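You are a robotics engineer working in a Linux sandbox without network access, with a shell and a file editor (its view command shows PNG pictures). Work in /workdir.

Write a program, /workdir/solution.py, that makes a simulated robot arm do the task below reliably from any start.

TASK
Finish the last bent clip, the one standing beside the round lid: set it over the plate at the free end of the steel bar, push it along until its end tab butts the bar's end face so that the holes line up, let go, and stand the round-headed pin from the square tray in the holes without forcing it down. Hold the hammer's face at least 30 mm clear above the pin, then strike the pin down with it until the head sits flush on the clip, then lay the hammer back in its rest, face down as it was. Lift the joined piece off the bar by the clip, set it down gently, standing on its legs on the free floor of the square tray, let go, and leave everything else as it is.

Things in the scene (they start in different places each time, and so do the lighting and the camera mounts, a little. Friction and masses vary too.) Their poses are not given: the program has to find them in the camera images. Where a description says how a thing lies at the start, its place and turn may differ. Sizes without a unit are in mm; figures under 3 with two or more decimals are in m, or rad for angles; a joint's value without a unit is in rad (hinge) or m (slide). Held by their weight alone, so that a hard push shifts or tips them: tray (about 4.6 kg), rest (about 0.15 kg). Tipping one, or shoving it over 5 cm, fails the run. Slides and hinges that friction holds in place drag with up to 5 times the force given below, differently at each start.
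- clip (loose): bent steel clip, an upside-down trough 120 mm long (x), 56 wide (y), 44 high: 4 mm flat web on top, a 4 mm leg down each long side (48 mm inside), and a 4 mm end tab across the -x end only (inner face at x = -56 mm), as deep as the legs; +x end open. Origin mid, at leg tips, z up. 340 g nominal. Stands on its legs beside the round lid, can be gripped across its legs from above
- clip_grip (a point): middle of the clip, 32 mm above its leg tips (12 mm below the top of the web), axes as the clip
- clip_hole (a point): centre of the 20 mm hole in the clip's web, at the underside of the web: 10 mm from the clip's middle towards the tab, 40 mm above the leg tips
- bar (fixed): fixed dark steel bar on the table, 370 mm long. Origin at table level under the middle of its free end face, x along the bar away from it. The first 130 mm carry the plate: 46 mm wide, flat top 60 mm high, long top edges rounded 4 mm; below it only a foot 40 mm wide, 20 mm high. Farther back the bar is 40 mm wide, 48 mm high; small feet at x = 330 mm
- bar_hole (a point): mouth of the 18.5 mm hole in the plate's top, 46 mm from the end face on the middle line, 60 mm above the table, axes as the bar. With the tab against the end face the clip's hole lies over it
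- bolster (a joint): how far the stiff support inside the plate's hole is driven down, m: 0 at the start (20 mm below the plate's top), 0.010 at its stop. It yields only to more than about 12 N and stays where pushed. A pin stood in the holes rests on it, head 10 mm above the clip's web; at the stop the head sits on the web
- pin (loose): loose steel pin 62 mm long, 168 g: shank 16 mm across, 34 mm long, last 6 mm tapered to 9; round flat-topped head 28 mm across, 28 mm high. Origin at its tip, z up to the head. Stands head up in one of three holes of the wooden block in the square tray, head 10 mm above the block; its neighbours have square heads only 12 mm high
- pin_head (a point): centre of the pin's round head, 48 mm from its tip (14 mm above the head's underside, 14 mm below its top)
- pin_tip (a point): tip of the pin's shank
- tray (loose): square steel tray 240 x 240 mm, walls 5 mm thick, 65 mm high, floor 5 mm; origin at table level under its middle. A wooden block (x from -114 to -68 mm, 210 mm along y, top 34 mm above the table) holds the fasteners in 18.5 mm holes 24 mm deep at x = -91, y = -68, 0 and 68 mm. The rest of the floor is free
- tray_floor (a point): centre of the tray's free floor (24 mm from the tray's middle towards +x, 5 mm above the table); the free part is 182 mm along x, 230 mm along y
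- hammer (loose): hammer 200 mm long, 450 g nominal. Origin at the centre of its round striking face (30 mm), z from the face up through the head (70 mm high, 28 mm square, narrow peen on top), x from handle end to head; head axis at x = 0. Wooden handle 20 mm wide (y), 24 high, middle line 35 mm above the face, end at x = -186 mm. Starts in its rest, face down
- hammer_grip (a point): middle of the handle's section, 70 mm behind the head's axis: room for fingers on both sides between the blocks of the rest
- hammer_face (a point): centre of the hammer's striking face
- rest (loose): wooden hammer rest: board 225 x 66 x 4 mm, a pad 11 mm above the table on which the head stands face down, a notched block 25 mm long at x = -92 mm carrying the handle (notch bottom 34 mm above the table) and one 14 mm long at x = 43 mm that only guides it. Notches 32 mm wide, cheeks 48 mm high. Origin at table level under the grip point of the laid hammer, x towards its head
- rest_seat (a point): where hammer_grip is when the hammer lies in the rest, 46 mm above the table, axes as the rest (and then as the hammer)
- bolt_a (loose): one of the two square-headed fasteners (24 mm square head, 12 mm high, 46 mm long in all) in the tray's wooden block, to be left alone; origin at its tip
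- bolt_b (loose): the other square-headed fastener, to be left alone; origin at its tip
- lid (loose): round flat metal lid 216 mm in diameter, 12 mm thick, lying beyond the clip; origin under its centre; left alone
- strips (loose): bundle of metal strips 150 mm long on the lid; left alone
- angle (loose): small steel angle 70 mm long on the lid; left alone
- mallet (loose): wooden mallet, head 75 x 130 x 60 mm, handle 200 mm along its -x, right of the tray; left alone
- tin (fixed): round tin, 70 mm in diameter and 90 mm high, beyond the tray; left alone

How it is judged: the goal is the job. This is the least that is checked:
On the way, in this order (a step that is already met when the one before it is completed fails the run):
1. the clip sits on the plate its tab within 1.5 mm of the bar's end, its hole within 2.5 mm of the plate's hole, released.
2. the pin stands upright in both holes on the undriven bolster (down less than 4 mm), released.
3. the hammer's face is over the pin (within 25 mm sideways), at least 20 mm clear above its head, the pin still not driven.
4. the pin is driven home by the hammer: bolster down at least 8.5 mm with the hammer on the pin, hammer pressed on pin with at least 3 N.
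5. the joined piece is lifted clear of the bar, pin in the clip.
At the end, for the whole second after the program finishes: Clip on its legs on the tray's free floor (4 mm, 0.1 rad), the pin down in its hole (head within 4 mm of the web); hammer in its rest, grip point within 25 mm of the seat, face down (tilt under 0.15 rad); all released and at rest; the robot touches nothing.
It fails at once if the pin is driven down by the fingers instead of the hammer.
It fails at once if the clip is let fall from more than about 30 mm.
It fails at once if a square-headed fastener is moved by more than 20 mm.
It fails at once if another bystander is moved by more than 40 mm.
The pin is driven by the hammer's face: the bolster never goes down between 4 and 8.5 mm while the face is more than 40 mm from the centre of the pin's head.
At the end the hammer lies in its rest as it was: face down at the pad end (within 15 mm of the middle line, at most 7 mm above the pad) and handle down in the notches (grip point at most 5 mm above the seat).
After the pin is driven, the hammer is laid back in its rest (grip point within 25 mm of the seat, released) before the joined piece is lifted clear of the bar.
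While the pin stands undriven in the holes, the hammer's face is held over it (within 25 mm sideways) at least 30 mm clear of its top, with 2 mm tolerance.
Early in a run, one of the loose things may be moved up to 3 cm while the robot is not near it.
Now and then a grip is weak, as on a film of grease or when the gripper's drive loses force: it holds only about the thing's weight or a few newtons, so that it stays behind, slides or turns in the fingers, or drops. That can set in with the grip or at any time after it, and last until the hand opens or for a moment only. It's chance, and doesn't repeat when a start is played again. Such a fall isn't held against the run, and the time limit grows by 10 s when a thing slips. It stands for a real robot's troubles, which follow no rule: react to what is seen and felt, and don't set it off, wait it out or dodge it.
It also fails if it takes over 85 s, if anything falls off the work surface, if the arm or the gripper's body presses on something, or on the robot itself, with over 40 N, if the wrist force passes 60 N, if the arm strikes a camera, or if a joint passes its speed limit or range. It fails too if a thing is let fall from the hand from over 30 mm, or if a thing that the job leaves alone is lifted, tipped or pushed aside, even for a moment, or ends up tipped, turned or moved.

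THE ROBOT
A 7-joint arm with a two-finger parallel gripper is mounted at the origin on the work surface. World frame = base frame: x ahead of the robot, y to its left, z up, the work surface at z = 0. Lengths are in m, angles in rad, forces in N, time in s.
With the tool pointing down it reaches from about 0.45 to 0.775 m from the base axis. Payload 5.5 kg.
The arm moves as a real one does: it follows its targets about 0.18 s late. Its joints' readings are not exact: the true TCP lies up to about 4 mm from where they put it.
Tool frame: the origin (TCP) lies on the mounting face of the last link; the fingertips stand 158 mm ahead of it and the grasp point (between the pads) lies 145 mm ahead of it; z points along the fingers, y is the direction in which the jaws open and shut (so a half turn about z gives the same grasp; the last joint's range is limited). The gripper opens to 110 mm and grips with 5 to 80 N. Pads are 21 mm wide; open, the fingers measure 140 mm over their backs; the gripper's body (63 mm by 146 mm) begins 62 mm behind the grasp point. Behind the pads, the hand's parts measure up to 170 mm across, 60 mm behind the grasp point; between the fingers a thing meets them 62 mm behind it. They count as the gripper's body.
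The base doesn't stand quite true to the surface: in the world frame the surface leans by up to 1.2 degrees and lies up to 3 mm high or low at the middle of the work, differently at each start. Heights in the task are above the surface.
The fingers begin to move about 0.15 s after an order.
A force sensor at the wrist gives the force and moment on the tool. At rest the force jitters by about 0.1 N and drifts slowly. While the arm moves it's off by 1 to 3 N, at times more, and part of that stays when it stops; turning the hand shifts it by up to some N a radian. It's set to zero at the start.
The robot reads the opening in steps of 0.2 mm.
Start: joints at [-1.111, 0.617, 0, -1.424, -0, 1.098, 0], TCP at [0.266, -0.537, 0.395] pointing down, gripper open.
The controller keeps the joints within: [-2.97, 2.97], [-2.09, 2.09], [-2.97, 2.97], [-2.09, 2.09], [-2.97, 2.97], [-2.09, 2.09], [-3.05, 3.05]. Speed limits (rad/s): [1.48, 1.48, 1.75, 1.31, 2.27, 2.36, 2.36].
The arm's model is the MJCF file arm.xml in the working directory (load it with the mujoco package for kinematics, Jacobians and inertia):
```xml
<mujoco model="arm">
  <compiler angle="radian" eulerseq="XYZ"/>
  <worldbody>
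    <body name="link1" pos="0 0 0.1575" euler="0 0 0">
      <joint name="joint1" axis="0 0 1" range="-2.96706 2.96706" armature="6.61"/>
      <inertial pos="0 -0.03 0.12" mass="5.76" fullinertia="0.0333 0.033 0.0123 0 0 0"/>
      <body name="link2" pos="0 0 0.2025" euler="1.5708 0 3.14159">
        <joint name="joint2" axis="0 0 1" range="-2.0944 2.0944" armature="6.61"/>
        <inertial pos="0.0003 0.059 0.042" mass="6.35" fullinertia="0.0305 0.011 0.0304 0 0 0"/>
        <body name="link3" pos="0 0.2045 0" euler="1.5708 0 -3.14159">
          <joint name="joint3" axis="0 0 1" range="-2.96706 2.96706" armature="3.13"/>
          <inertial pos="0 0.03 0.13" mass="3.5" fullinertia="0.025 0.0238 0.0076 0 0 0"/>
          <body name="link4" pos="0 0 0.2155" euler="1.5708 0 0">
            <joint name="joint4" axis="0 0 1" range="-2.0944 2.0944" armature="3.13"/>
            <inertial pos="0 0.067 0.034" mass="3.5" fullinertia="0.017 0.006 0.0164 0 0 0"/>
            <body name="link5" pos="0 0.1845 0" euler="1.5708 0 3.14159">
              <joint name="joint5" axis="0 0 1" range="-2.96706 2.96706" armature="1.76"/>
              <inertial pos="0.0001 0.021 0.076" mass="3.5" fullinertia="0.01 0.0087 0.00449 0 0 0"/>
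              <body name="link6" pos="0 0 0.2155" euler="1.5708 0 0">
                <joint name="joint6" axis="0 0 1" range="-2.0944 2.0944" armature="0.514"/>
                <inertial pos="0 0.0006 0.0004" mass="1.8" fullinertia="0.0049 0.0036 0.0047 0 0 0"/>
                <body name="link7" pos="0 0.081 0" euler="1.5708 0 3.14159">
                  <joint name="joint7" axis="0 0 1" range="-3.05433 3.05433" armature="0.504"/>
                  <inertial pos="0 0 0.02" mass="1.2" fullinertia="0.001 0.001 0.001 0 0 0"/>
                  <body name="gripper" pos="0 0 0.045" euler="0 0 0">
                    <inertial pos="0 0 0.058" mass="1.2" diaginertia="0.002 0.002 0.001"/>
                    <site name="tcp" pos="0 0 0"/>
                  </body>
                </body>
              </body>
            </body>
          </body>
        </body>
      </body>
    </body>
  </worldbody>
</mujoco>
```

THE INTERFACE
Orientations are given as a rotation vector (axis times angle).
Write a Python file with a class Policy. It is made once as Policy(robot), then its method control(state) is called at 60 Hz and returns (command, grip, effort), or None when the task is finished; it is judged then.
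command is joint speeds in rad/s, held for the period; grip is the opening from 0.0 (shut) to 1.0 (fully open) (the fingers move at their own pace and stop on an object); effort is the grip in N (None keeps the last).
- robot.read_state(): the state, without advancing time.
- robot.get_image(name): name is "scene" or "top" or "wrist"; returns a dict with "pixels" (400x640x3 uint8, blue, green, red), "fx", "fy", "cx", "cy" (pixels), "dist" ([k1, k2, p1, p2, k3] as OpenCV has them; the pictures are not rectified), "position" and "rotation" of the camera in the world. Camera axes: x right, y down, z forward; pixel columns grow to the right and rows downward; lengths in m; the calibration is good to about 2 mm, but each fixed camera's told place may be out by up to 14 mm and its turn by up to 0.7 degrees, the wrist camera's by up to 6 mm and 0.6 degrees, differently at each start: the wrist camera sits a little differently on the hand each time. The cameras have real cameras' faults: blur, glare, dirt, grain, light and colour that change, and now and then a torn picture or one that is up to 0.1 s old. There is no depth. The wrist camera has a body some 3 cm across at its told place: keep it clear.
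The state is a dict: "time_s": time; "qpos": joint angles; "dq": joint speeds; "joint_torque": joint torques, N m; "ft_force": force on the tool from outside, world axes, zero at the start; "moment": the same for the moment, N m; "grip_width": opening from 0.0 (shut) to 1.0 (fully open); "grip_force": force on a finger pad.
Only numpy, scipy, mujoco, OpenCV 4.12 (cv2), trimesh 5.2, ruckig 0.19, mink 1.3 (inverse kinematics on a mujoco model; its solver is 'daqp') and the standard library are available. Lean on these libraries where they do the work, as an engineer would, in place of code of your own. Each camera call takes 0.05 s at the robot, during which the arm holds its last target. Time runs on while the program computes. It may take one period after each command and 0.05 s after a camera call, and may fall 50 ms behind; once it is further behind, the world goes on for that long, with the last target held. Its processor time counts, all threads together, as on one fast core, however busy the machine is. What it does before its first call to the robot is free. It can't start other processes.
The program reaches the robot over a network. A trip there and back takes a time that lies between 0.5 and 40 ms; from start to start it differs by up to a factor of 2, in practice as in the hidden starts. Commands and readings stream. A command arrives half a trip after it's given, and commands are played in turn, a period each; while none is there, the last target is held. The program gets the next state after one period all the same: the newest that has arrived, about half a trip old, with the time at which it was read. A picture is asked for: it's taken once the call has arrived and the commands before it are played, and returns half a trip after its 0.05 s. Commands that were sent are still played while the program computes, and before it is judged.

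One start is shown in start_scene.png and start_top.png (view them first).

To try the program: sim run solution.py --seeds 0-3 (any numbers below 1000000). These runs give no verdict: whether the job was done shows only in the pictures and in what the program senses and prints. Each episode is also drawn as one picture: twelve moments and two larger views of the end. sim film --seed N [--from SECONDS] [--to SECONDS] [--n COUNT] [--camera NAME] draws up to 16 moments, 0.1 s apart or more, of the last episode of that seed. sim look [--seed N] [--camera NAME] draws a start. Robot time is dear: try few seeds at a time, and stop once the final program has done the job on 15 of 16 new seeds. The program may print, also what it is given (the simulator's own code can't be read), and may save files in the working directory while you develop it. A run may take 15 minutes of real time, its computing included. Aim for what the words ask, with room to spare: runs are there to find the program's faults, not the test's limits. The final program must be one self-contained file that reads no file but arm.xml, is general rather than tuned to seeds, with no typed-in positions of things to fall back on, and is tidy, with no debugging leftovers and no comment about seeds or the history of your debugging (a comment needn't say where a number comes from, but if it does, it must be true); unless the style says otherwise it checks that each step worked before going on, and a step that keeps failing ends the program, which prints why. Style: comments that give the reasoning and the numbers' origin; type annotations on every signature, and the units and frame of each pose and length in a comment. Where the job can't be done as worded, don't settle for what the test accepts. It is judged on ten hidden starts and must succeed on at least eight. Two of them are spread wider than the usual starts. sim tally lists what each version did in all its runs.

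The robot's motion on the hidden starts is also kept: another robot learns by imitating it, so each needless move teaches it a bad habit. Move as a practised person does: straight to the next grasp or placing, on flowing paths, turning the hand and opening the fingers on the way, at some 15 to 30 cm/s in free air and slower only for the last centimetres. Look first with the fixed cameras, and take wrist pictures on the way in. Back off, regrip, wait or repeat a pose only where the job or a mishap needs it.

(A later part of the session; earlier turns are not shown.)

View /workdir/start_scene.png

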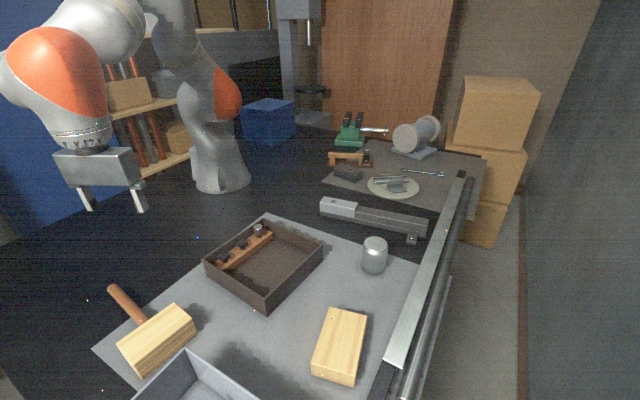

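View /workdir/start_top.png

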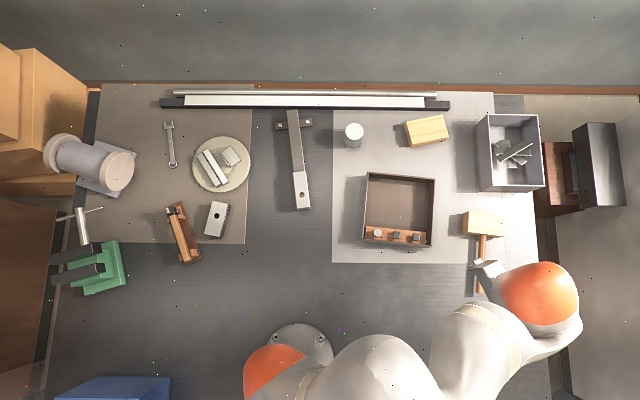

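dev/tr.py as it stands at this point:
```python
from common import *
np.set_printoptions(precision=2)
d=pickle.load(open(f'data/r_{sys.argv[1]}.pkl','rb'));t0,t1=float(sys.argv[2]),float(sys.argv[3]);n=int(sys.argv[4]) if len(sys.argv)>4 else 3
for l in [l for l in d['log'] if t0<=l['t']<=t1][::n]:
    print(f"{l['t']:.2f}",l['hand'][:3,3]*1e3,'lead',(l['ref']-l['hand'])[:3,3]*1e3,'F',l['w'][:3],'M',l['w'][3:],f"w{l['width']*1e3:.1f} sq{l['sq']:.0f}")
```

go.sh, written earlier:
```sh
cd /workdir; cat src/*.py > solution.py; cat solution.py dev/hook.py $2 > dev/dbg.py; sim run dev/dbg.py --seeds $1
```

```bash
cd /workdir && cat src/f_body.py src/g_job.py
```

```bash
cd /workdir && cat src/a_head.py src/b_shapes.py src/c_vision.py
```

```bash
cd /workdir && cat src/d_scene.py src/e_arm.py
```

```bash
cd /workdir && cat dev/go.sh dev/hook.py dev/tr.py dev/peaks.py dev/ed.py; wc src/*; python dev/tr.py 19 19 22 3
```

```text

# ---------------------------------------------------------------------------- senses

class Mishap(Exception):
    """A step did not work; the text says why."""


class Jam(Mishap):
    """A held thing does not go into its seat."""


CARRIED = ("clip", "pin", "hammer")
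PAD_PLANE = from_twist([0, 0, 0, np.pi / 2, 0, 0])  # hand frame: its x-y plane lies between the pads
WIDE = 0.055  # m a thing may be off after the top camera: 14 mm, 0.7 degrees, and a shove of 3 cm
NEAR = 0.012  # m it may be off once the wrist camera has seen it, or the thing that holds it
SEEN = 0.45  # the least share of a thing's visible edges that must be found


def centred(held: Array) -> Array:
    """A pose in the hand frame, squared up and centred as two flat pads do it."""
    return from_twist([held[0, 3], 0, held[2, 3], 0, np.arctan2(held[0, 2], held[2, 2]), 0])


def upright(frame: Array, height: float) -> Array:
    """The upright pose with the same x, y and yaw, at a height (m); table frame."""
    return pose(frame[0, 3], frame[1, 3], height, yaw_of(frame))


class Senses:
    """What the robot reads, feels and sees."""

    def __init__(self, robot: Any) -> None:
        self.robot, self.arm = robot, Arm()
        self.held: str | None = None
        self.slid = False  # the held thing may have moved in the fingers since it was last seen
        self.shaken = False  # it has been seen to have moved there
        self.forces: list[Array] = []  # N, world axes, one per period
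        self.zero = np.zeros(3)

    def sense(self, state: dict[str, Any]) -> None:
        self.time = state["time_s"]
        self.hand, self.velocity = self.arm.measure(state["qpos"], state["dq"])  # world frame
        self.width, self.squeeze = state["grip_width"] * FULL_OPENING, state["grip_force"]  # m, N
        self.forces.append(np.array(state["ft_force"]))

    def say(self, text: str) -> None:
        print(f"{self.time:5.1f} s  {text}")

    def tare(self) -> None:
        """The sensor's offset wanders with the hand's motion, so it is taken just before a touch."""
        self.zero = np.mean(self.forces[-8:], axis=0)

    def load(self) -> Array:
        """The force on the hand since the last tare; N, world axes."""
        return self.forces[-1] - self.zero

    def height(self, frame: Array) -> float:
        """How high a pose (world frame) lies above the table, m."""
        return float((inverse(self.scene.table) @ frame)[2, 3])

    def survey(self) -> None:
        """Find the pads with the wrist camera, and every thing roughly with the top camera."""
        wrist = Picture(self.robot.get_image("wrist"), 2)
        self.scene = scene = Scene(inverse(self.hand) @ wrist.told)
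        self.calibrated = False
        self.see_fingers(wrist, self.hand)
        top = Picture(self.robot.get_image("top"), 1)
        places = grid(0.80, 0.010)  # ahead of the base: the arm's reach, and a margin round it
        places = places[(places[:, 0] > 0.15) & (np.hypot(*places.T) > 0.33)]
        for name, shape in (("tray", TRAY), ("bar", BAR), ("rest", LAID_HAMMER), ("clip", CLIP)):
            score, where = find_among(top, shape, inverse(top.told), np.eye(4),
                                      places[~self.occupied(places)], 0.010)
            if score < 0.3:
                raise Mishap(f"the top camera does not find the {name}")
            scene.place(name, REST if name == "rest" else shape, where, seen=False)
        # Of the three heads the pin's, bare steel and the highest, is the brightest from above.
        glints = []
        for slot in PIN_SLOTS:
            head = apply(inverse(top.told) @ scene.local("tray") @ slot, [0, 0, 0.055])
            u, v = np.round(top.project(head)).astype(int)
            glints.append(top.smooth[v - 1:v + 2, u - 1:u + 2].mean())
        self.pin_slot = PIN_SLOTS[int(np.argmax(glints))]  # tray frame
        scene.place("pin", PIN, scene.local("tray") @ self.pin_slot, seen=False)
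        scene.place("hammer", HAMMER, scene.local("rest") @ HAMMER_IN_REST, seen=False)

    def occupied(self, places: Array) -> Array:
        """Which places (m, table x and y) lie in the tray or on the bar, once those are found."""
        taken = np.zeros(len(places), bool)
        for name, middle, half in (("tray", (0, 0), (0.12, 0.12)), ("bar", (0.185, 0), (0.185, 0.03))):
            if name in self.scene.things:
                local = apply(inverse(self.scene.local(name)), np.c_[places, np.zeros(len(places))])
                taken |= (np.abs(local[:, :2] - middle) < half).all(1)
        return taken

    def see_fingers(self, picture: Picture, hand: Array) -> None:
        """Refine the camera's mount against the pads; hand: world frame."""
        shape, start = hand_shape(self.width), inverse(self.scene.mount)
        pitches = np.zeros(1)
        if not self.calibrated:
            pitches = np.linspace(-0.018, 0.018, 5)  # the pads hardly tell it, the body's edge does
            tries = [picture.search(shape, start, pose(z=z), grid(0.009, 0.0007), np.zeros(1), 0, 200)
                     for z in np.linspace(-0.008, 0.008, 9)]
            scores, poses = max(tries, key=lambda result: result[0].max())
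            start = start @ poses[scores.argmax()]
        fits = [picture.fit(shape, start @ from_twist([0, 0, 0, 0, pitch, 0]), (0.002,) * 3 + (0.008,) * 3,
                            (4, 2.5, 2)) for pitch in pitches]
        fit = max(filter(None, fits), key=lambda each: each.merit, default=None)
        if fit and fit.support > 0.6:
            self.calibrated = True
            self.scene.add(None, fit, hand, self.velocity)
            self.scene.solve()

    def see_held(self, picture: Picture, hand: Array) -> bool:
        """Measure how the held thing sits. Flat pads only let it slide and turn in their plane.

        The pose it had when gripped is better known than one picture of it can tell, so it is
        given up only if another fits clearly better.
        """
        scene = self.scene
        shape, before, view = scene.things[self.held].shape, scene.local(self.held), inverse(scene.mount)
        fit = picture.fit(shape, view @ before, (0.001, 0.0006, 0.001, 0.005, 0.01, 0.005), (4, 2.5, 2))
        merit = fit.merit if fit else 0.0
        doubtful = self.slid or merit < 0.3
        # It turns about the pads, so the search does too; the hammer can swing head down.
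        pivot = inverse(PAD_PLANE) @ before
        turns = np.radians(np.arange(-21, 70, 3) if doubtful else [-6, -3, 0, 3, 6])
        shifts = grid(0.021, 0.003) + [0, -0.009] if doubtful else grid(0.009, 0.003) + [0, -0.006]
        other = picture.locate(shape, view @ PAD_PLANE, pivot, shifts, -turns,
                               (0.002, 0.0006, 0.002, 0.005, 0.02, 0.005), about_origin=True)
        if other and other.support > SEEN and other.merit > merit + (0.03 if self.slid else 0.11):
            fit, self.shaken = other, True
            scene.place(self.held, shape, centred(scene.mount @ fit.pose), True, SLID)
            x, _, z, _, turn, _ = to_twist(scene.local(self.held)) - to_twist(before)
            self.say(f"the {self.held} has moved in the fingers: {np.hypot(x, z) / MM:.0f} mm, {turn:.2f} rad")
        if not fit or fit.support < SEEN:
            return False
        self.slid = False
        scene.add(self.held, fit, hand, self.velocity)
        return True

    def see_thing(self, picture: Picture, name: str, hand: Array, reach: float) -> bool:
        """Fit a thing that lies within `reach` m of where it is believed to; hand: world frame."""
        scene, thing = self.scene, self.scene.things[name]
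        ground, before = inverse(hand @ scene.mount) @ scene.table, scene.local(name)
        # A corner of a thing is enough to refine its pose, but not to find it anew.
        enough = 0.3 * len(thing.shape.outline(inverse(ground @ before)[:3, 3])[0])
        if len(picture.visible(thing.shape, ground @ before)[0]) < (20 if thing.seen else enough):
            return False
        # Steps of yaw that move the rim by 3 mm; none for the pin while it stands.
        yaws = np.arange(-5, 6) * 0.003 / min(thing.shape.radius(), 0.17)
        if name == "pin" and before[2, 2] > 0.9:
            yaws = np.zeros(1)
        elif thing.seen:
            yaws = yaws[3:-3]
        elif name == "clip":  # only its hole tells its ends apart, which is best seen from near
            yaws = np.r_[yaws, yaws + np.pi]
        fit = picture.locate(thing.shape, ground, before, grid(reach, 0.003), yaws,
                             (0.004, 0.004, 0.006, 0.012, 0.012, 0.03), 0.15 * thing.seen)
        # Wood grain and brush marks could stand in for a small thing's edges, but only faintly.
        if not fit or fit.support < SEEN or fit.count < 20 or fit.merit < (0.3 if name in CARRIED else 0.2):
            return False
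        found = inverse(ground) @ fit.pose
        if not thing.seen or np.linalg.norm(found[:2, 3] - before[:2, 3]) > 0.008:
            if fit.count < enough:
                return False
            scene.place(name, thing.shape, upright(found @ inverse(thing.lying), thing.nominal[2, 3]),
                        lying=thing.lying)
        scene.add(name, fit, hand, self.velocity)
        return True

    def find_contents(self, picture: Picture, holder: str, hand: Array) -> None:
        """Having seen the tray or the rest, expect the pin or hammer in it; hand: world frame."""
        scene = self.scene
        if holder == "rest" and not scene.things["hammer"].seen:
            scene.place("hammer", HAMMER, scene.local("rest") @ HAMMER_IN_REST, seen=False)
        if holder == "tray" and not scene.things["pin"].seen:
            # A round head, 72 mm up, must show; the top camera's choice stands unless beaten.
            tray = inverse(hand @ scene.mount) @ scene.world("tray")
            scores = [picture.search(PIN_TOP, tray, slot, grid(0.006, 0.001), np.zeros(1), 0)[0].max()
                      + 0.25 * (slot is self.pin_slot) for slot in PIN_SLOTS]
            if len(picture.visible(PIN_TOP, tray @ self.pin_slot)[0]) > 20:
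                self.pin_slot = PIN_SLOTS[int(np.argmax(scores))]
            scene.place("pin", PIN, scene.local("tray") @ self.pin_slot, seen=False)

    def wrist_picture(self) -> tuple[Picture, Array]:
        """A wrist picture that knows the fingers are in the way, and the hand's pose (world frame)."""
        picture = Picture(self.robot.get_image("wrist"), 2)
        picture.blockers = [(hand_shape(self.width), inverse(self.scene.mount))]
        return picture, picture.told @ inverse(self.scene.told_mount)

    def look(self, **reaches: float) -> set[str]:
        """Take a wrist picture, and learn about the held thing and the named ones from it.

        reaches: for each name, the m by which that thing may be off. Returns those that showed.
        """
        scene, seen = self.scene, set()
        picture, hand = self.wrist_picture()
        if self.held:
            if self.see_held(picture, hand):
                seen.add(self.held)
            picture.blockers.append((scene.things[self.held].shape, inverse(scene.mount) @ scene.local(self.held)))
        elif self.width > 0.065 and abs(self.width - self.opening) < MM:  # narrower pads are seen edge on
            blockers, picture.blockers = picture.blockers, []
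            self.see_fingers(picture, hand)
            picture.blockers = blockers
        picture.margin = 1.5 * MM
        for name, reach in reaches.items():
            if self.see_thing(picture, name, hand, reach):
                seen.add(name)
                self.find_contents(picture, name, hand)
        scene.solve()
        return seen

    def search_below(self, name: str, lyings: Sequence[Array]) -> bool:
        """Look all round below the hand for a fallen thing, on the table or the tray's floor.

        lyings: the poses in which it can come to rest, each in an upright frame on the ground.
        """
        scene, shape = self.scene, self.scene.things[name].shape
        picture, hand = self.wrist_picture()
        ground = inverse(hand @ scene.mount) @ scene.table
        places = grid(0.14, 0.005) + (inverse(scene.table) @ hand)[:2, 3]
        best = None
        for lying in lyings:
            where = find_among(picture, shape, ground, lying, places, 0.005)[1]
            where[2, 3] = 0.005 * self.occupied(where[None, :2, 3])[0]
            fit = picture.fit(shape, ground @ where @ lying, (0.004,) * 3 + (0.03,) * 3)
            if fit and fit.support > 0.55 and fit.count > 40 and (not best or fit.merit > best[0].merit):
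                best = fit, where, lying
        if best:
            fit, where, lying = best
            scene.place(name, shape, where, lying=lying)
            scene.add(name, fit, hand, self.velocity)
            scene.solve()
        return best is not None


# ---------------------------------------------------------------------------- skills

# m/s at contact. Measured: a flat landing builds up to 200 N/mm, and the arm goes on for some
# 0.03 s after it is stopped.
TOUCH = 0.005


@dataclass(frozen=True)
class Grip:
    """How a thing is held."""
    width: float  # m between the pads
    opening: float  # m on the way in and out
    effort: float  # N while it is carried
    gentle: float  # N while it is set down, when giving in the fingers limits the contact force


@dataclass(frozen=True)
class Route:
    """A way from one place to the next; heights are the grasp point's above the table, m."""
    top: float  # the height of the crossing
    safe: float  # the crossing ends before the hand is lower than this
    gate: float  # m above the goal; passed only when lined up with a goal that has been seen
    looks: tuple[float, ...]  # m of way left at which wrist pictures are taken


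class Skills(Senses):
    """Moves and grips. Methods of type Steps take robot time."""

    def __init__(self, robot: Any) -> None:
        super().__init__(robot)
        self.opening, self.effort = FULL_OPENING, 20.0  # m, N: the orders to the fingers
        self.efforts: list[float] = []  # N, one per period of the present grip
        self.firm_at = 0.0  # s, when a squeeze against a weak grip may end
        self.weak = False  # the pads press less than ordered

    def wait(self, seconds: float) -> Steps:
        for _ in range(round(seconds / DT)):
            yield

    def check_grip(self) -> None:
        """Once a period: is the thing still there, and do the pads press as ordered?"""
        if not self.held:
            return
        if self.width < self.grip.width - 0.005:
            raise Mishap(f"the {self.held} has slipped out of the fingers")
        self.efforts.append(self.effort)
        # An order shows within 0.1 s, and a sound grip reads true to 1 %.
        if self.squeeze < 0.93 * min(self.efforts[-8:]) and len(self.efforts) > 4:
            if not self.weak:
                self.say(f"the grip on the {self.held} is weak ({self.squeeze:.0f} N): squeezing harder")
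< truncated lines 288-473 >
... up.
LAY_HAMMER = Errand("hammer", Grip(width=0.020, opening=0.050, effort=80, gentle=20),
                    "rest", HAMMER_IN_REST, 0.012, (from_twist([0.07, 0, 0.002, 0, -0.13, 0]),
                    from_twist([0.07, 0.035, 0.014, np.pi / 2, 0, 0]), from_twist([0.07, -0.035, 0.014, -np.pi / 2, 0, 0])))
DELIVER = Errand("clip", Grip(width=0.056, opening=0.073, effort=17, gentle=10),
                 "tray", CLIP_IN_TRAY, 0.025, (np.eye(4),))
HAND_ON_CLIP = pose(z=0.029)  # clip frame: about level with its centre of mass
HAND_ON_PIN = pose(z=0.046)  # pin frame: the pads cover the head, the tips 9 mm above the block
HAND_ON_HAMMER = pose(-0.056, 0, 0.035)  # hammer frame: near the head, 11 mm from the guide block
POISE = 0.045  # m from the hammer's face to the pin before the blow; the task asks for 30 mm
SWUNG = 0.2  # rad that the hammer may turn in the fingers before it has to be gripped anew


class Lost(Exception):
    """The job cannot go on; the text says why."""


class Policy(Skills):
    """The job, step by step. Each step starts from wherever things are, so it can be repeated."""

    def __init__(self, robot: Any) -> None:
        super().__init__(robot)
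        self.steps: Steps | None = None
        self.driven = False  # the pin is home
        self.just_seen = False  # the thing to fetch was seen from where the hand now stands

    def control(self, state: dict[str, Any]) -> tuple[Array, float, float] | None:
        self.sense(state)
        if self.steps is None:
            self.arm.start(state["qpos"])
            self.steps = self.job()
        try:
            next(self.steps)
        except StopIteration:
            return None
        return self.arm.step(), self.opening / FULL_OPENING, self.effort

    def job(self) -> Steps:
        try:
            self.survey()
            for self.errand, step in ((SEAT_CLIP, self.seat_clip), (STAND_PIN, self.stand_pin),
                                      (LAY_HAMMER, self.drive_pin), (DELIVER, self.deliver)):
                yield from self.persist(step)
            self.say("done")
        except (Lost, Mishap) as why:
            self.say(f"giving up: {why}")
            self.arm.glide(np.zeros(3))
        yield from self.wait(0.4)

    def persist(self, step: Callable[[], Steps]) -> Steps:
        """Do a step, recovering from up to four mishaps."""
        for attempt in range(5):
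            try:
                if attempt:
                    yield from self.recover()
                return (yield from step())
            except Mishap as why:
                self.say(str(why))
        raise Lost(f"the step with the {self.errand.name} keeps failing")

    # ---- parts that the steps share

    def seat(self) -> Array:
        """The present errand's seat, world frame."""
        return self.scene.world(self.errand.holder) @ self.errand.seat

    def bring(self, where: Callable[[], Array]) -> Callable[[], Array]:
        """The hand's goal that puts the held thing at a pose; both world frame."""
        return lambda: where() @ inverse(self.scene.local(self.held))

    def off_seat(self) -> float:
        """How far the present errand's thing lies from its seat, sideways, m."""
        return float(np.linalg.norm((inverse(self.seat()) @ self.scene.world(self.errand.name))[:2, 3]))

    def seated(self) -> bool:
        """Whether the thing lies in its seat; it may have slipped into it by itself."""
        return not self.held and self.off_seat() < self.errand.slack

    def fetch(self, at: Callable[[], Array], route: Route, clear: float, passing: Sequence[str] = (),
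              **reaches: float) -> Steps:
        """Grip the errand's thing with the hand at a pose (world frame), and lift it to `clear` m.

        reaches: what to look for on the way in, as for look.
        """
        name, grip = self.errand.name, self.errand.grip
        if self.held:
            return
        self.opening = grip.opening
        known = self.just_seen and np.linalg.norm((at() - self.hand)[:2, 3]) < 0.008
        self.just_seen = False
        yield from self.travel(at, route, None if known else lambda: name in self.look(**reaches), passing=passing)
        yield from self.grasp(name, grip)
        yield from self.lift(clear)

    def leave(self, clear: float) -> Steps:
        """Let go, and on the way up to `clear` m see that the thing lies in its seat."""
        errand = self.errand

        def check() -> None:
            if not any(self.look(**{errand.name: NEAR}) for _ in range(3)):
                raise Mishap(f"the {errand.name} does not show where it was put")
            if not self.seated():
                raise Mishap(f"the {errand.name} lies {self.off_seat() / MM:.1f} mm off its seat")
            self.say(f"the {errand.name} is in its seat on the {errand.holder}, {self.off_seat() / MM:.1f} mm off")

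        yield from self.release(errand.seat[2, 3])
        yield from self.rise(clear, check)

    # ---- the steps. Their heights come from what has to be cleared, plus some 10 mm:
    # the plate is 60 mm high, the tray 65, the hammer 81, the standing pin 102, and the
    # fingertips reach 13 mm below the grasp point.

    def seat_clip(self) -> Steps:
        scene = self.scene
        # Pictures of the tray and the bar on the way to the clip also tell the table's lean.
        yield from self.fetch(lambda: scene.world("clip") @ HAND_ON_CLIP,
                              Route(top=0.16, safe=0.11, gate=0.038, looks=(0.15, 0.095)), clear=0.085,
                              passing=[name for name in ("tray", "bar") if not scene.things[name].seen],
                              clip=WIDE)
        if not scene.things["bar"].seen:  # from right above, the clip would hide the plate
            yield from self.travel(self.bring(lambda: scene.world("bar") @ pose(0.05, -0.075, 0.11)),
                                   Route(top=0.14, safe=0.135, gate=0.0, looks=(0.01,)),
                                   lambda: "bar" in self.look(bar=0.035))
        # It comes down with its tab 10 mm short of the bar's end, and is then pushed home.
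        gap = 0.010
        goal = self.bring(lambda: self.seat() @ pose(-gap))
        yield from self.travel(goal, Route(top=0.13, safe=0.118, gate=0.047, looks=(0.13, 0.0)),
                               lambda: bool(self.look(bar=0.006)), handover=0.035)
        try:
            yield from self.lower(goal, force=6)
        except Jam:
            scene.things["bar"].seen = False
            raise
        short = yield from self.feel(self.seat()[:3, 0], gap, speed=0.03, force=7, margin=0.0)
        self.say(f"DBG push {short / MM:.1f}")
        yield from self.leave(clear=0.085)

    def stand_pin(self) -> Steps:
        scene = self.scene
        if self.seated():
            return (yield from self.rise(0.122))

        def at_pin() -> Array:  # world frame; the jaws open along the block, where there is room
            return scene.table @ pose(*scene.local("pin")[:3, 3], yaw_of(scene.local("tray"))) @ HAND_ON_PIN

        yield from self.fetch(at_pin, Route(top=0.15, safe=0.105, gate=0.036, looks=(0.13, 0.075)), clear=0.10,
                              tray=WIDE, pin=0.02)
        goal = self.bring(self.seat)
        yield from self.travel(goal, Route(top=0.14, safe=0.128, gate=0.030, looks=(0.11, 0.0)),
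                               lambda: bool(self.look(clip=NEAR)), handover=0.035)
        yield from self.lower(goal, force=2.5, speed=0.04)  # the bolster would yield at 12 N
        yield from self.leave(clear=0.122)

    def drive_pin(self) -> Steps:
        if self.driven and self.seated():
            return (yield from self.rise(0.10))
        if self.held and not self.driven and (self.weak or self.swung()):
            yield from self.lay_hammer()  # it cannot strike like that, so it is gripped anew
        yield from self.fetch(lambda: self.scene.world("hammer") @ HAND_ON_HAMMER,
                              Route(top=0.17, safe=0.115, gate=0.04, looks=(0.14, 0.09)), clear=0.07,
                              rest=WIDE, hammer=0.02)
        if not self.driven:
            yield from self.strike()
        yield from self.lay_hammer()

    def swung(self) -> bool:
        """Whether the hammer has turned far in the fingers."""
        return abs(to_twist(self.scene.local("hammer"))[4]) > SWUNG

    def watch_hammer(self, **reaches: float) -> bool:
        """As look, while the hammer is carried level; raises once it is not."""
        seen = self.look(**reaches)
        if self.swung():
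            raise Mishap("the hammer has swung in the fingers")
        return bool(seen)

    def strike(self) -> Steps:
        """Poise the hammer over the pin, and drive the pin home with one blow."""
        scene, arm = self.scene, self.arm
        stroke = 0.010  # m, the bolster's
        on_pin = self.bring(lambda: scene.world("bar") @ PIN_ON_BOLSTER @ pose(z=0.062))
        yield from self.travel(lambda: pose(z=POISE) @ on_pin(),
                               Route(top=0.182, safe=0.175, gate=0.0, looks=(0.0,)), self.watch_hammer)
        for _ in range(round(0.25 / DT)):
            yield
            self.check_grip()
        if self.weak or self.slid:
            raise Mishap("the hammer is not held firmly enough to strike")
        self.tare()
        # The blow ends 1 mm past the stop, which the hammer's give in the fingers takes up.
        # Sent 0.07 s ahead, the lagging arm still has speed when the face meets the pin.
        up = scene.table[:3, 2]
        end = arm.coordinates(pose(*-(stroke + 0.001) * up) @ on_pin(), arm.plan.position[2])
        arm.plan.aim(end[:5])
        arm.lift.aim(end[5:], 0.30, vigour=3.0)
        arm.lead = 0.07
        for _ in range(round(1.0 / DT)):
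            yield
            self.check_grip()
            if arm.lift.time_left() < DT and (self.hand[2, 3] < end[5] + 0.002 or self.load() @ up > 22):
                break
        arm.lead = 0.0
        # The bolster gives at 12 N, so nearly twice that shows that the head is down on the web.
        yield from self.feel(-up, 0.0, TOUCH, force=22, margin=0.0)
        force = self.load() @ up
        self.slid = force < 22
        self.look()
        proud = (inverse(on_pin()) @ self.hand)[2, 3] + stroke
        if force < 22 or proud > 0.004:
            raise Mishap(f"the pin is not home: {proud / MM:.1f} mm to go at {force:.0f} N")
        self.say(f"the pin is home: it takes {force:.0f} N, {proud / MM:.1f} mm from where flush was expected")
        self.driven = True
        yield from self.rise(0.14)

    def lay_hammer(self) -> Steps:
        if self.swung():
            yield from self.level_hammer()
        else:
            goal = self.bring(self.seat)
            yield from self.travel(goal, Route(top=0.155, safe=0.10, gate=0.022, looks=(0.15, 0.07)),
                                   lambda: self.watch_hammer(rest=NEAR), handover=0.04)
            yield from self.lower(goal, force=4)
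        yield from self.leave(clear=0.10 if self.driven else 0.06)

    def level_hammer(self) -> Steps:
        """Lay down a hammer that hangs head down. The arm cannot tip the hand that far, so the
        face's rim is stood on the pad, and the loosely held handle is swung down about it."""
        scene = self.scene
        rim = pose(0.015)  # hammer frame

        def hand_at(pitch: float) -> Array:  # world frame, upright, with the hammer at a pitch (rad)
            hammer = self.seat() @ rim @ from_twist([-0.004, 0, 0, 0, pitch, 0]) @ inverse(rim)
            return hammer @ pose(*inverse(scene.local("hammer"))[:3, 3]) @ from_twist([0, 0, 0, 0, -pitch, 0])

        def hanging() -> Array:
            return hand_at(to_twist(scene.local("hammer"))[4])

        yield from self.travel(hanging, Route(top=0.19, safe=0.16, gate=0.045, looks=(0.0,)),
                               lambda: bool(self.look(rest=NEAR)), handover=0.04)
        self.tare()
        yield from self.feel(-scene.table[:3, 2], (self.arm.reference - hanging())[2, 3], 0.04, force=4, margin=0.004)
        self.effort = 6.0
        for pitch in np.linspace(to_twist(scene.local("hammer"))[4], 0.05, round(1.2 / DT)):
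            self.arm.aim(hand_at(pitch))
            yield
        yield from self.wait(0.3)
        scene.place("hammer", HAMMER, inverse(self.hand) @ self.seat(), True, SLID)

    def deliver(self) -> Steps:
        scene = self.scene
        scene.things["clip"].shape = JOINED
        if self.seated():
            return (yield from self.rise(0.075))
        yield from self.fetch(lambda: scene.world("clip") @ HAND_ON_CLIP,
                              Route(top=0.15, safe=0.125, gate=0.062, looks=(0.13, 0.0)), clear=0.10, clip=NEAR)
        # The floor has 30 mm to spare all round, and the tray was seen when the pin was fetched.
        goal = self.bring(self.seat)
        yield from self.travel(goal, Route(top=0.125, safe=0.11, gate=0.018, looks=(0.08,)),
                               lambda: bool(self.look()), handover=0.04)
        yield from self.lower(goal, force=5)
        yield from self.leave(clear=0.075)

    def recover(self) -> Steps:
        """After a mishap: keep a thing that hangs in the fingers; else let go and find it again."""
        scene, arm, errand = self.scene, self.arm, self.errand
        name = errand.name
        arm.lead = 0.0
        arm.glide(np.zeros(3))
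        guesses = [scene.things[name]]
        if self.held:
            moved = inverse(scene.table) @ scene.world(name, self.hand) - self.source.nominal @ self.source.lying
            if np.linalg.norm(moved[:3, 3]) < 0.025:  # barely lifted: it drops back where it was
                arm.halt(self.hand)
            elif self.width > self.grip.width - 0.005:
                self.effort = self.effort if self.weak else self.grip.effort
                return (yield from self.rise(self.height(self.hand) + 0.01))
            self.held, self.slid, self.weak = None, False, False
            scene.place(name, self.source.shape, upright(inverse(scene.table) @ self.seat(), errand.seat[2, 3]))
            guesses = [self.source, scene.things[name]]
        self.opening = errand.grip.opening
        yield from self.wait(0.35)
        for scene.things[name] in guesses:
            if np.linalg.norm((self.hand - scene.world(name))[:2, 3]) < 0.08:
                self.just_seen = any(self.look(**{name: 0.02}) for _ in range(2))
                if self.just_seen:
                    return
        yield from self.rise(0.17)
        self.opening = FULL_OPENING
        yield from self.wait(0.7)
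        self.robot.get_image("top")
        found = self.search_below(name, errand.lyings)
        self.say(f"DBG search: {found} {to_twist(scene.local(name)) / MM}")
        if not found or scene.local(name)[2, 2] < 0.9:
            raise Lost(f"the {name} has fallen, and does not stand anywhere below the hand")
```

```text
"""Join the bent clip to its pin on the bar, and stand the joined piece in the tray.

Plan: the top camera finds every thing roughly; wrist pictures, taken on the way in, fit
edge models to them, which also calibrates the wrist camera's mount (against the finger
pads) and the lean of the table; the wrist force ends every move that ends in contact.

Units: m, rad, s, N, unless a comment says mm. A pose is a 4x4 matrix that takes points of
the thing's own frame (as the task defines it) into the frame named beside it.
Frames:
  world  the robot's base frame, as the joint readings give it.
  table  the world, leaned and raised so that its z = 0 is the work surface.
  hand   origin at the grasp point, z up when the fingers point down, y along the jaws'
         travel, x towards the side that carries the camera.
  camera x right, y down, z forward.
A twist is (x, y, z, turn about x, y, z): a small step in the axes of the pose it follows.
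"""
from __future__ import annotations

import itertools
from dataclasses import dataclass
from typing import Any, Callable, Generator, Iterable, Sequence

import cv2
import mink
import mujoco
import numpy as np
import ruckig
from scipy.spatial.transform import Rotation

Array = np.ndarray
Steps = Generator[None, None, Any]  # a piece of the job; it yields once per control period

MM = 1e-3
DT = 1 / 60  # s, control period
FULL_OPENING = 0.110  # m


# ---------------------------------------------------------------------------- poses

def pose(x: float = 0.0, y: float = 0.0, z: float = 0.0, yaw: float = 0.0) -> Array:
    """An upright pose at (x, y, z) m, turned by yaw rad."""
    c, s = np.cos(yaw), np.sin(yaw)
    return np.array([[c, -s, 0, x], [s, c, 0, y], [0, 0, 1, z], [0, 0, 0, 1.0]])


def from_twist(twist: Sequence[float]) -> Array:
    """The pose with translation twist[:3] (m) and rotation vector twist[3:] (rad)."""
    out = np.eye(4)
    out[:3, :3] = cv2.Rodrigues(np.asarray(twist[3:], float))[0]
    out[:3, 3] = twist[:3]
    return out


def to_twist(frame: Array) -> Array:
    """The inverse of from_twist."""
    return np.r_[frame[:3, 3], Rotation.from_matrix(frame[:3, :3]).as_rotvec()]


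def inverse(frame: Array) -> Array:
    out = np.eye(4)
    out[:3, :3] = frame[:3, :3].T
    out[:3, 3] = -out[:3, :3] @ frame[:3, 3]
    return out


def adjoint(frame: Array) -> Array:
    """6x6 map of a twist in a pose's own axes to the same step in its parent's axes."""
    rot, (x, y, z) = frame[:3, :3], frame[:3, 3]
    out = np.zeros((6, 6))
    out[:3, :3] = out[3:, 3:] = rot
    out[:3, 3:] = np.array([[0, -z, y], [z, 0, -x], [-y, x, 0]]) @ rot
    return out


def apply(frame: Array, points: Array) -> Array:
    return np.asarray(points) @ frame[:3, :3].T + frame[:3, 3]


def yaw_of(frame: Array) -> float:
    return float(np.arctan2(frame[1, 0], frame[0, 0]))


def wrap(angle: float) -> float:
    return (angle + np.pi) % (2 * np.pi) - np.pi


def unit(vectors: Array) -> Array:
    return vectors / np.maximum(np.linalg.norm(vectors, axis=-1, keepdims=True), 1e-12)


# The hand frame in the tool frame: 145 mm along the fingers, half a turn about y.
HAND_IN_TOOL = pose(z=0.145) @ np.diag([-1.0, 1.0, -1.0, 1.0])


# ---------------------------------------------------------------------------- edge models

WOOD, PLAIN, METAL = range(3)  # what a patch of surface looks like


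class Shape:
    """Points along a thing's edges, and the boxes with which it hides things.

    The builders take mm in the thing's own frame; everything is stored in m.
    """

    def __init__(self, spacing: float) -> None:
        self.spacing = spacing  # mm between edge points
        # A row: point, tangent, the normals of the two faces that meet there, rounding radius.
        self.edges = np.zeros((0, 13))
        self.boxes = np.zeros((0, 2, 3))  # low and high corner
        self.patches = np.zeros((0, 4))  # point on an upper face, and its look

    def _add(self, points: Array, tangent: Array, face_a: Array, face_b: Array,
             radius: float = 0.0) -> Shape:
        rows = np.zeros((len(points), 13))
        rows[:, :3], rows[:, 3:6], rows[:, 12] = points * MM, tangent, radius * MM
        rows[:, 6:9], rows[:, 9:12] = face_a, face_b
        self.edges = np.vstack([self.edges, rows])
        return self

    def line(self, start: Sequence[float], end: Sequence[float],
             face_a: Sequence[float] = (0, 0, 1), face_b: Sequence[float] = (0, 0, 1),
             radius: float = 0.0) -> Shape:
        """A straight edge. With a radius it is the axis of a rounded one, whose outline
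        lies on the side (tangent x line of sight) and shows while face_b is turned away."""
        first, span = np.array(start, float), np.subtract(end, start)
        count = max(2, round(np.linalg.norm(span) / self.spacing))
        points = first + np.outer((np.arange(count) + 0.5) / count, span)
        return self._add(points, unit(span), np.array(face_a), np.array(face_b), radius)

    def solid(self, x: Sequence[float], y: Sequence[float], z: Sequence[float]) -> Shape:
        """A box that hides what is behind it but brings no edges."""
        self.boxes = np.vstack([self.boxes, np.sort(np.array([x, y, z]).T, axis=0)[None] * MM])
        return self

    def box(self, x: Sequence[float], y: Sequence[float], z: Sequence[float],
            rounded: float = 0.0) -> Shape:
        """A box with its twelve edges; the two upper ones along x may be rounded."""
        spans, axes = np.sort([x, y, z], axis=1).astype(float), np.eye(3)
        for along, high_a, high_b in itertools.product(range(3), (0, 1), (0, 1)):
            a, b = (along + 1) % 3, (along + 2) % 3
            ends = np.zeros((2, 3))
            ends[:, along], ends[:, a], ends[:, b] = spans[along], spans[a, high_a], spans[b, high_b]
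            face_a, face_b = axes[a] * (2 * high_a - 1), axes[b] * (2 * high_b - 1)
            if rounded and along == 0 and high_b:
                ends -= rounded * (face_a + face_b)
                self.line(*(ends[::-1] if high_a else ends), face_b, face_a, rounded)
            else:
                self.line(*ends, face_a, face_b)
        if rounded:
            self.solid(x, spans[1] + [rounded, -rounded], z)
        return self.solid(x, y, spans[2] - [0, rounded])

    def circle(self, centre: Sequence[float], radius: float, facing: float = 1.0,
               hole: bool = False) -> Shape:
        """The rim of a disc or hole about z, in a face that looks up (+1) or down (-1)."""
        angles = np.linspace(0, 2 * np.pi, 24, endpoint=False)
        outward = np.c_[np.cos(angles), np.sin(angles), 0 * angles]
        face = np.array([0, 0, facing])
        return self._add(centre + radius * outward, np.cross([0, 0, 1], outward), face,
                         face if hole else outward)

    def cylinder(self, radius: float, z: Sequence[float]) -> Shape:
        """A cylinder about the z axis."""
        low, high, free = (0, 0, z[0]), (0, 0, z[1]), (0, 0, 0)
        self.line(low, high, free, free, radius).line(high, low, free, free, radius)
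        self.circle(low, radius, -1).circle(high, radius)
        for angle in (0.3, 0.785, 1.27):  # three inscribed boxes stand in for the round body
            x, y = radius * np.cos(angle), radius * np.sin(angle)
            self.solid((-x, x), (-y, y), z)
        return self

    def patch(self, look: int, xs: Iterable[float], ys: Iterable[float], z: float) -> Shape:
        rows = [(x * MM, y * MM, z * MM, look) for x, y in itertools.product(xs, ys)]
        self.patches = np.vstack([self.patches, rows])
        return self

    def without(self, unwanted: Callable[[Array], Array]) -> Shape:
        """Drop the edge points that a test on their places (mm) picks."""
        self.edges = self.edges[~unwanted(self.edges[:, :3] / MM)]
        return self

    def merged(self, other: Shape, offset: Sequence[float]) -> Shape:
        """This shape together with another, whose origin lies at offset (m)."""
        out = Shape(self.spacing)
        out.edges = np.vstack([self.edges, other.edges + np.r_[offset, np.zeros(10)]])
        out.boxes = np.vstack([self.boxes, other.boxes + offset])
        out.patches = np.vstack([self.patches, other.patches + np.r_[offset, 0]])
        return out

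    def radius(self) -> float:
        """How far the shape reaches from its origin, m."""
        return float(np.linalg.norm(self.edges[:, :3], axis=1).max())

    def hides(self, points: Array, eye: Array, skin: float = 0.3 * MM) -> Array:
        """Which points (m, own frame) the boxes hide from an eye (m, own frame).

        skin: m taken off the boxes; a little, so that they do not hide their own edges.
        """
        rays = points - eye
        slopes = 1 / np.where(np.abs(rays) < 1e-9, 1e-9, rays)[:, None]
        low, high = (self.boxes[:, 0] + skin - eye) * slopes, (self.boxes[:, 1] - skin - eye) * slopes
        enter, leave = np.minimum(low, high).max(2), np.maximum(low, high).min(2)
        return ((enter < leave) & (enter < 1) & (leave > 0)).any(1)

    def outline(self, eye: Array) -> tuple[Array, Array]:
        """Edge points (m) and tangents that show from an eye (m), all in the own frame."""
        points, tangents, radii = self.edges[:, :3], self.edges[:, 3:6], self.edges[:, 12]
        sight = unit(eye - points)
        a, b = (sight * self.edges[:, 6:9]).sum(1), (sight * self.edges[:, 9:12]).sum(1)
        # The far edge of a face seen at a grazing angle would only be mistaken for the near one.
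        shows = np.where(radii > 0, (a >= 0) & (b <= 0), np.maximum(a, b) > 0.08)
        # An edge that points at the eye has no direction in the picture.
        sideways = np.cross(tangents, sight)
        shows &= np.linalg.norm(sideways, axis=1) > 0.25
        points, tangents = (points + radii[:, None] * unit(sideways))[shows], tangents[shows]
        free = ~self.hides(points, eye)
        return points[free], tangents[free]


# Sizes are the task's. Those marked "seen" were measured in wrist pictures.
CLIP = (Shape(4).box((-60, 60), (-28, 28), (0, 44)).circle((-10, 0, 44), 10, hole=True)
        .without(lambda p: (p[:, 0] > 59.9) & (p[:, 2] < 0.1))  # the open end has no lower edge
        .patch(PLAIN, (-42, 20, 42), (-10, 10), 44))
BAR = (Shape(5).box((0, 130), (-23, 23), (20, 60), rounded=4).circle((46, 0, 60), 9.25, hole=True)
       .line((130, -20, 48), (370, -20, 48)).line((130, 20, 48), (370, 20, 48))
       .solid((130, 370), (-20, 20), (0, 48)).patch(PLAIN, (18, 80, 105, 170, 220, 270), (0,), 60))
PIN = Shape(3).cylinder(13.7, (34, 62)).cylinder(8, (6, 34))  # seen: the head's faceted outline
PIN_TOP = Shape(3).circle((0, 0, 62), 13.7).solid((-9, 9), (-9, 9), (34, 62))
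HAMMER = (Shape(4).box((-186, -14), (-10, 10), (23, 47), rounded=2)
          .box((-14, 14), (-14, 14), (20, 50))  # seen: the height of the head's square part
          .box((-9.8, 9.8), (-4.8, 4.8), (60, 70))  # seen: the peen
          .solid((-12.5, 12.5), (-10, 10), (0, 60))
          .patch(WOOD, range(-170, -25, 20), (0,), 47).patch(METAL, (-5, 5), (0,), 70))
REST = (Shape(5).box((-118, 107), (-33, 33), (0, 4))  # seen: where the board lies along x
        .box((54, 90), (-22, 22), (4, 11))  # seen: the pad's outline
        .solid((-104.5, -79.5), (-26, 26), (4, 34)))
for _x, _y in itertools.product(((-104.5, -79.5), (36, 50)), ((16, 26), (-26, -16))):
    REST.box(_x, _y, (34, 48))  # the cheeks; seen: 10 mm thick
TRAY = (Shape(8).box((-114, -68), (-105, 105), (5, 34))
        .patch(WOOD, (-100, -80), (-96, -40, -28, 28, 40, 96), 34)
        .patch(METAL, (-20, 30, 80), (-70, 0, 70), 5))
for _half, _height in ((120, 65), (115, 65), (120, 0)):  # the rim's two edges, and the foot
    _corners = [(x * _half, y * _half, _height) for x, y in ((1, 1), (-1, 1), (-1, -1), (1, -1))]
    for _index in range(4):
        TRAY.line(_corners[_index - 1], _corners[_index])
for _wall in ((115, 120), (-120, -115)):
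    TRAY.solid(_wall, (-120, 120), (0, 65)).solid((-120, 120), _wall, (0, 65))
TRAY.solid((-120, 120), (-120, 120), (0, 5))

# Where things sit in each other, m.
HAMMER_IN_REST = pose(0.070, 0, 0.011)  # rest frame: face on the pad, 70 mm ahead of the seat
CLIP_ON_BAR = pose(0.056, 0, 0.020)  # bar frame: tab on the end face, web on the plate
PIN_ON_BOLSTER = pose(0.046, 0, 0.040)  # bar frame: tip 20 mm down the plate's hole
PIN_IN_CLIP = pose(-0.010, 0, 0.010)  # clip frame: the head on the web
PIN_SLOTS = [pose(-0.091, y, 0.010) for y in (-0.068, 0.0, 0.068)]  # tray frame
CLIP_IN_TRAY = pose(0.024, 0, 0.005)  # tray frame: the middle of the free floor
JOINED = CLIP.merged(PIN, PIN_IN_CLIP[:3, 3])  # clip frame
LAID_HAMMER = REST.merged(HAMMER, HAMMER_IN_REST[:3, 3])  # rest frame


def hand_shape(opening: float) -> Shape:
    """The gripper in the hand frame, its jaws `opening` m apart."""
    # Seen: the lower edge of the body's cover, and pads 3 mm thick and 26.8 mm long.
    shape = Shape(4).line((31.5, -45, 74.5), (31.5, 45, 74.5), (1, 0, 0), (1, 0, 0))
    shape.solid((-31.5, 31.5), (-73, 73), (74.5, 110)).spacing = 2.5
    for side in (-1, 1):
        inner, pad, back = (side * (opening / 2 / MM + depth) for depth in (0, 3, 15))
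        shape.box((-10.5, 10.5), (inner, pad), (-13, 13.8)).solid((-10.3, 10.3), (pad, back), (-13, 73))
        shape.line((10.3, back, -13), (10.3, back, 30)).line((10.5, pad, -13), (10.5, back, -13))
    return shape


# ---------------------------------------------------------------------------- pictures

BINS = 8  # edge directions told apart by the coarse search


@dataclass
class Fit:
    """An edge model laid onto one picture."""
    pose: Array  # camera frame
    information: Array  # 6x6, of a twist after the pose, from the edges alone
    pull: Array  # information x the twist by which the edges alone would still move the pose
    support: float  # share of the visible edge points that found an edge
    merit: float  # 0..1: like support, but faint edges such as brush marks count for little
    count: int  # visible edge points


class Picture:
    """One rectified picture, and the means to find edge models in it."""

    def __init__(self, image: dict[str, Any], shrink: int) -> None:
        """shrink: by how much the coarse search reduces the picture."""
        self.lens = np.array([[image["fx"], 0, image["cx"]], [0, image["fy"], image["cy"]], [0, 0, 1]])
        self.told = from_twist(np.r_[image["position"], image["rotation"]])  # camera, world frame
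        self.pixels = cv2.undistort(image["pixels"], self.lens, np.array(image["dist"], float))
        self.smooth = cv2.GaussianBlur(self.pixels.astype(np.float32), (0, 0), 0.7)
        self.shrink = shrink
        self.blockers: list[tuple[Shape, Array]] = []  # things in the way; poses in camera frame
        self.margin = 0.0  # m round the blockers, in which their edges could pass for another's
        self._maps: dict[int, Array] = {}

    def project(self, points: Array) -> Array:
        """Pixels of points given in the camera frame (m)."""
        return points[..., :2] / points[..., 2:] * self.lens.diagonal()[:2] + self.lens[:2, 2]

    def in_sight(self, points: Array) -> Array:
        """Which points (m, camera frame) are in the picture and not hidden."""
        pixels = self.project(points)
        size = np.array(self.pixels.shape[1::-1])
        shows = (points[:, 2] > 0.02) & (pixels > 6).all(1) & (pixels < size - 7).all(1)
        for other, where in self.blockers:
            back = inverse(where)
            shows &= ~other.hides(apply(back, points), back[:3, 3], 0.3 * MM - self.margin)
        return shows

    def visible(self, shape: Shape, where: Array) -> tuple[Array, Array]:
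        """The edge points and tangents (own frame) that show at a pose in the camera frame."""
        points, tangents = shape.outline(inverse(where)[:3, 3])
        shows = self.in_sight(apply(where, points))
        return points[shows], tangents[shows]

    def maps(self, slack: int) -> Array:
        """Per reduced pixel, 0..255: an edge of each direction within `slack` pixels, then
        each look of a surface. Edges saturate, so that exposure and contrast matter little."""
        if slack not in self._maps:
            if slack:
                exact, kernel = self.maps(0), np.ones((2 * slack + 1,) * 2, np.uint8)
                self._maps[slack] = np.array([cv2.dilate(m, kernel) for m in exact[:BINS]]
                                             + list(exact[BINS:]))
            else:
                self._maps[0] = self._exact_maps()
        return self._maps[slack]

    def _exact_maps(self) -> Array:
        small = cv2.resize(self.smooth, None, fx=1 / self.shrink, fy=1 / self.shrink,
                           interpolation=cv2.INTER_AREA)
        gx, gy = cv2.Sobel(small, -1, 1, 0, scale=1 / 8), cv2.Sobel(small, -1, 0, 1, scale=1 / 8)
        mean = np.full((1, 3), 1 / 3, np.float32)
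        xx, yy, xy = (cv2.transform(product, mean) for product in (gx * gx, gy * gy, gx * gy))
        power = xx + yy + 1e-6
        # Most pixels hold no edge, so the median tells the grain.
        strength = power / (power + max(6 * float(np.median(power[::4, ::4])), (3.0 * self.shrink) ** 2))
        cos2, sin2 = (xx - yy) / power, 2 * xy / power
        out = []
        for angle in np.arange(BINS) * 2 * np.pi / BINS:
            match = np.maximum(cos2 * float(np.cos(angle)) + sin2 * float(np.sin(angle)), 0)
            out.append(strength * match * match)
        blue, _, red = cv2.split(cv2.blur(small, (3, 3)))
        # Wood is orange: much more red than blue, against the picture's own colour cast.
        warmth = (red - blue) / (red + blue + 20)
        wood = np.clip((warmth - float(np.median(warmth[::4, ::4])) - 0.04) / 0.10, 0, 1)
        out += [wood, (1 - wood) * (1 - cv2.blur(strength, (3, 3))), 1 - wood]
        # A blank frame, onto which points outside the picture are clamped.
        return np.pad((255 * np.array(out)[:, 1:-1, 1:-1]).astype(np.uint8), ((0, 0), (1, 1), (1, 1)))

    def search(self, shape: Shape, ground: Array, centre: Array, shifts: Array, yaws: Array,
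               slack: int, most: int = 70, about_origin: bool = False) -> tuple[Array, Array]:
        """Score a shape at many places on a plane.

        ground: the plane's frame in the camera frame. centre: the shape's pose in that frame,
        tried with each of the shifts (m, x and y of the plane) and turned by each of the yaws,
        about its own origin or else the plane's.
        Returns for each shift the best score (0..1) and the pose (plane frame) that has it.
        """
        maps = self.maps(slack)
        _, height, width = maps.shape
        lens = self.lens / [[self.shrink], [self.shrink], [1]]
        lens[:2, 2] += 0.5 / self.shrink  # pixel centres, so that truncating rounds
        moves = (lens @ ground[:3, :2] @ shifts.T).astype(np.float32)
        scores, poses = np.zeros((len(yaws), len(shifts))), []
        for row, yaw in zip(scores, yaws):
            turned = pose(yaw=yaw) @ centre
            if not about_origin:
                turned[:3, 3] = centre[:3, 3]
            poses.append(turned)
            where = ground @ turned
            points, tangents = self.visible(shape, where)
            if len(points) < 12:
                continue
            chosen = np.linspace(0, len(points) - 1, min(most, len(points))).astype(int)
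            points, tangents = apply(where, points[chosen]), tangents[chosen] @ where[:3, :3].T
            along = self.project(points + MM * tangents) - self.project(points)
            layers = np.round(np.arctan2(along[:, 0], -along[:, 1]) * BINS / np.pi) % BINS
            patches = apply(where, shape.patches[:, :3])
            shown = self.in_sight(patches)
            rays = (np.vstack([points, patches[shown]]) @ lens.T).astype(np.float32)
            layers = np.r_[layers, BINS + shape.patches[shown, 3]].astype(np.int32)
            depth = 1 / (rays[:, 2:] + moves[2])
            u = np.clip((rays[:, :1] + moves[0]) * depth, 0, width - 1).astype(np.int32)
            v = np.clip((rays[:, 1:2] + moves[1]) * depth, 0, height - 1).astype(np.int32)
            found = maps.take((layers[:, None] * height + v) * width + u)
            row[:] = found[:len(points)].mean(0) / 255
            if shown.any():
                row *= 0.4 + 0.6 * found[len(points):].mean(0) / 255
        best = np.array(poses)[scores.argmax(0)]
        best[:, :2, 3] += shifts
        return scores.max(0), best

    def _edges_near(self, pixels: Array, normals: Array, reach: float) -> tuple[Array, Array, Array]:
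        """For each pixel: the distance along its normal (px) to the best edge within reach,
        its contrast (grey levels per px; 0 if there is none), and whether the picture gets brighter (+1) or darker across it."""
        steps = np.arange(-np.ceil(reach) - 6, np.ceil(reach) + 7)
        tangents = normals[:, ::-1] * [-1, 1]
        profile = 0.0
        for side in (-2.0, 0.0, 2.0):  # three lanes average the grain and hot pixels away
            lane = (pixels + side * tangents)[:, None] + steps[:, None] * normals[:, None]
            profile = profile + cv2.remap(self.smooth, lane.astype(np.float32), None, cv2.INTER_LINEAR)
        slope, steps = (profile[:, 2:] - profile[:, :-2]) / 6, steps[1:-1]
        size = np.sqrt((slope * slope).mean(2))
        worth = size * np.exp(-(steps / reach) ** 2)
        worth[:, 1:-1] *= (size[:, 1:-1] > size[:, :-2]) & (size[:, 1:-1] >= size[:, 2:])
        at = np.arange(len(pixels)), worth[:, 1:-1].argmax(1) + 1
        # Motion smears an edge into a ramp, so its place is the middle of the steep part.
        excess = (slope * slope[at][:, None]).mean(2) / np.maximum(size[at], 1e-6)[:, None] - 0.55 * size[at][:, None]
        runs = np.cumsum(excess <= 0, axis=1)
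        weights = np.maximum(excess, 0) * (runs == runs[at][:, None])
        distance = weights @ steps / np.maximum(weights.sum(1), 1e-9)
        real = (worth[at] > 0) & (size[at] > max(1.5, 3 * np.percentile(size, 25)))
        return distance, size[at] * real, np.sign(slope[at].sum(1))

    def fit(self, shape: Shape, start: Array, spread: Sequence[float],
            reaches: Sequence[float] = (6, 4, 2.5, 2)) -> Fit | None:
        """Pull a shape from a start pose (camera frame) onto the picture's edges.

        spread: how far the start may be off, as a twist. reaches: px searched in each round.
        """
        # The seventh unknown, px: bright faces bloom into their dark surroundings.
        prior = np.diag(1 / np.r_[spread, 0.4] ** 2)
        step, where = np.zeros(7), start
        for reach in reaches:
            points, tangents = self.visible(shape, where)
            if len(points) < 12:
                return None
            seen = apply(where, points)
            pixels = self.project(seen)
            along = unit(self.project(seen + MM * tangents @ where[:3, :3].T) - pixels)
            normals = along[:, ::-1] * [-1, 1]
            distance, contrast, brighter = self._edges_near(pixels, normals, reach)
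            gain = normals * self.lens.diagonal()[:2] / seen[:, 2:]
            gain = np.c_[gain, -(gain * seen[:, :2]).sum(1) / seen[:, 2]] @ where[:3, :3]
            rows = np.c_[gain, np.cross(points, gain), -brighter]
            step[6], change = 0.0, np.zeros(7)
            for scale in (reach, reach / 2, reach / 3):
                miss = distance - rows @ change
                # Neighbouring points err alike, so each counts as good to only 1.5 px.
                weights = contrast / (contrast + 2) / (1 + (miss / scale) ** 2) ** 2 / 1.5 ** 2
                normal = rows.T @ (rows * weights[:, None])
                change = np.linalg.solve(normal + prior, rows.T @ (weights * distance) - prior @ step)
            step += change
            where = where @ from_twist(change[:6])
        miss = distance - rows @ change
        bloom = normal[:6, 6]
        information = normal[:6, :6] - np.outer(bloom, bloom) / (normal[6, 6] + prior[6, 6])
        hit = contrast * (np.abs(miss) < 1.2)
        return Fit(where, information, prior[:6, :6] @ step[:6], float(np.mean(hit > 0)),
                   float(np.mean(hit / (hit + 8))), len(points))

    def locate(self, shape: Shape, ground: Array, start: Array, shifts: Array, yaws: Array,
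               spread: Sequence[float], favour: float = 0.0, about_origin: bool = False) -> Fit | None:
        """Search coarsely (shifts 3 mm apart), then finely, then fit; arguments as for those.

        favour: the lead in score that another place needs over the start.
        """
        scores, poses = self.search(shape, ground, start, shifts, yaws, 1, about_origin=about_origin)
        best = poses[np.argmax(scores * (1 + favour * (np.hypot(*shifts.T) < 0.004)))]
        turns = np.array([-0.5, 0, 0.5]) * (yaws[1] - yaws[0]) if len(yaws) > 1 else yaws
        scores, poses = self.search(shape, ground, best, grid(0.003, 0.00075), turns, slack=0, most=120)
        return self.fit(shape, ground @ poses[scores.argmax()], spread)


def grid(reach: float, step: float) -> Array:
    """Shifts (m) that fill a disc."""
    line = np.arange(-round(reach / step), round(reach / step) + 1) * step
    shifts = np.array(list(itertools.product(line, line)))
    return shifts[np.hypot(*shifts.T) <= reach + step / 2]


def find_among(picture: Picture, shape: Shape, ground: Array, lying: Array, places: Array,
               step: float) -> tuple[float, Array]:
    """The best score and upright pose (table frame) of a shape at any yaw and any of the places.

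    ground: the table in the camera frame. lying: the shape's pose in the upright frame.
    places: m, table x and y, on a grid `step` m wide.
    """
    middle = places.mean(0)
    scores, poses = picture.search(shape, ground, pose(*middle) @ lying, places - middle,
                                   np.radians(np.arange(0, 360, 8)), slack=2, most=40)
    results = []
    for _ in range(6):  # the coarse pass is lenient, so its best few are looked at closely
        best = scores.argmax()
        scores[np.hypot(*(places - places[best]).T) < 2.5 * step] = 0
        yaws = np.radians(np.arange(-8, 9, 2))
        fine, found = picture.search(shape, ground, poses[best], grid(1.4 * step, 0.2 * step),
                                     np.r_[yaws, yaws + np.pi], slack=0, most=150)
        results.append((float(fine.max()), found[fine.argmax()] @ inverse(lying)))
    return max(results, key=lambda result: result[0])
```

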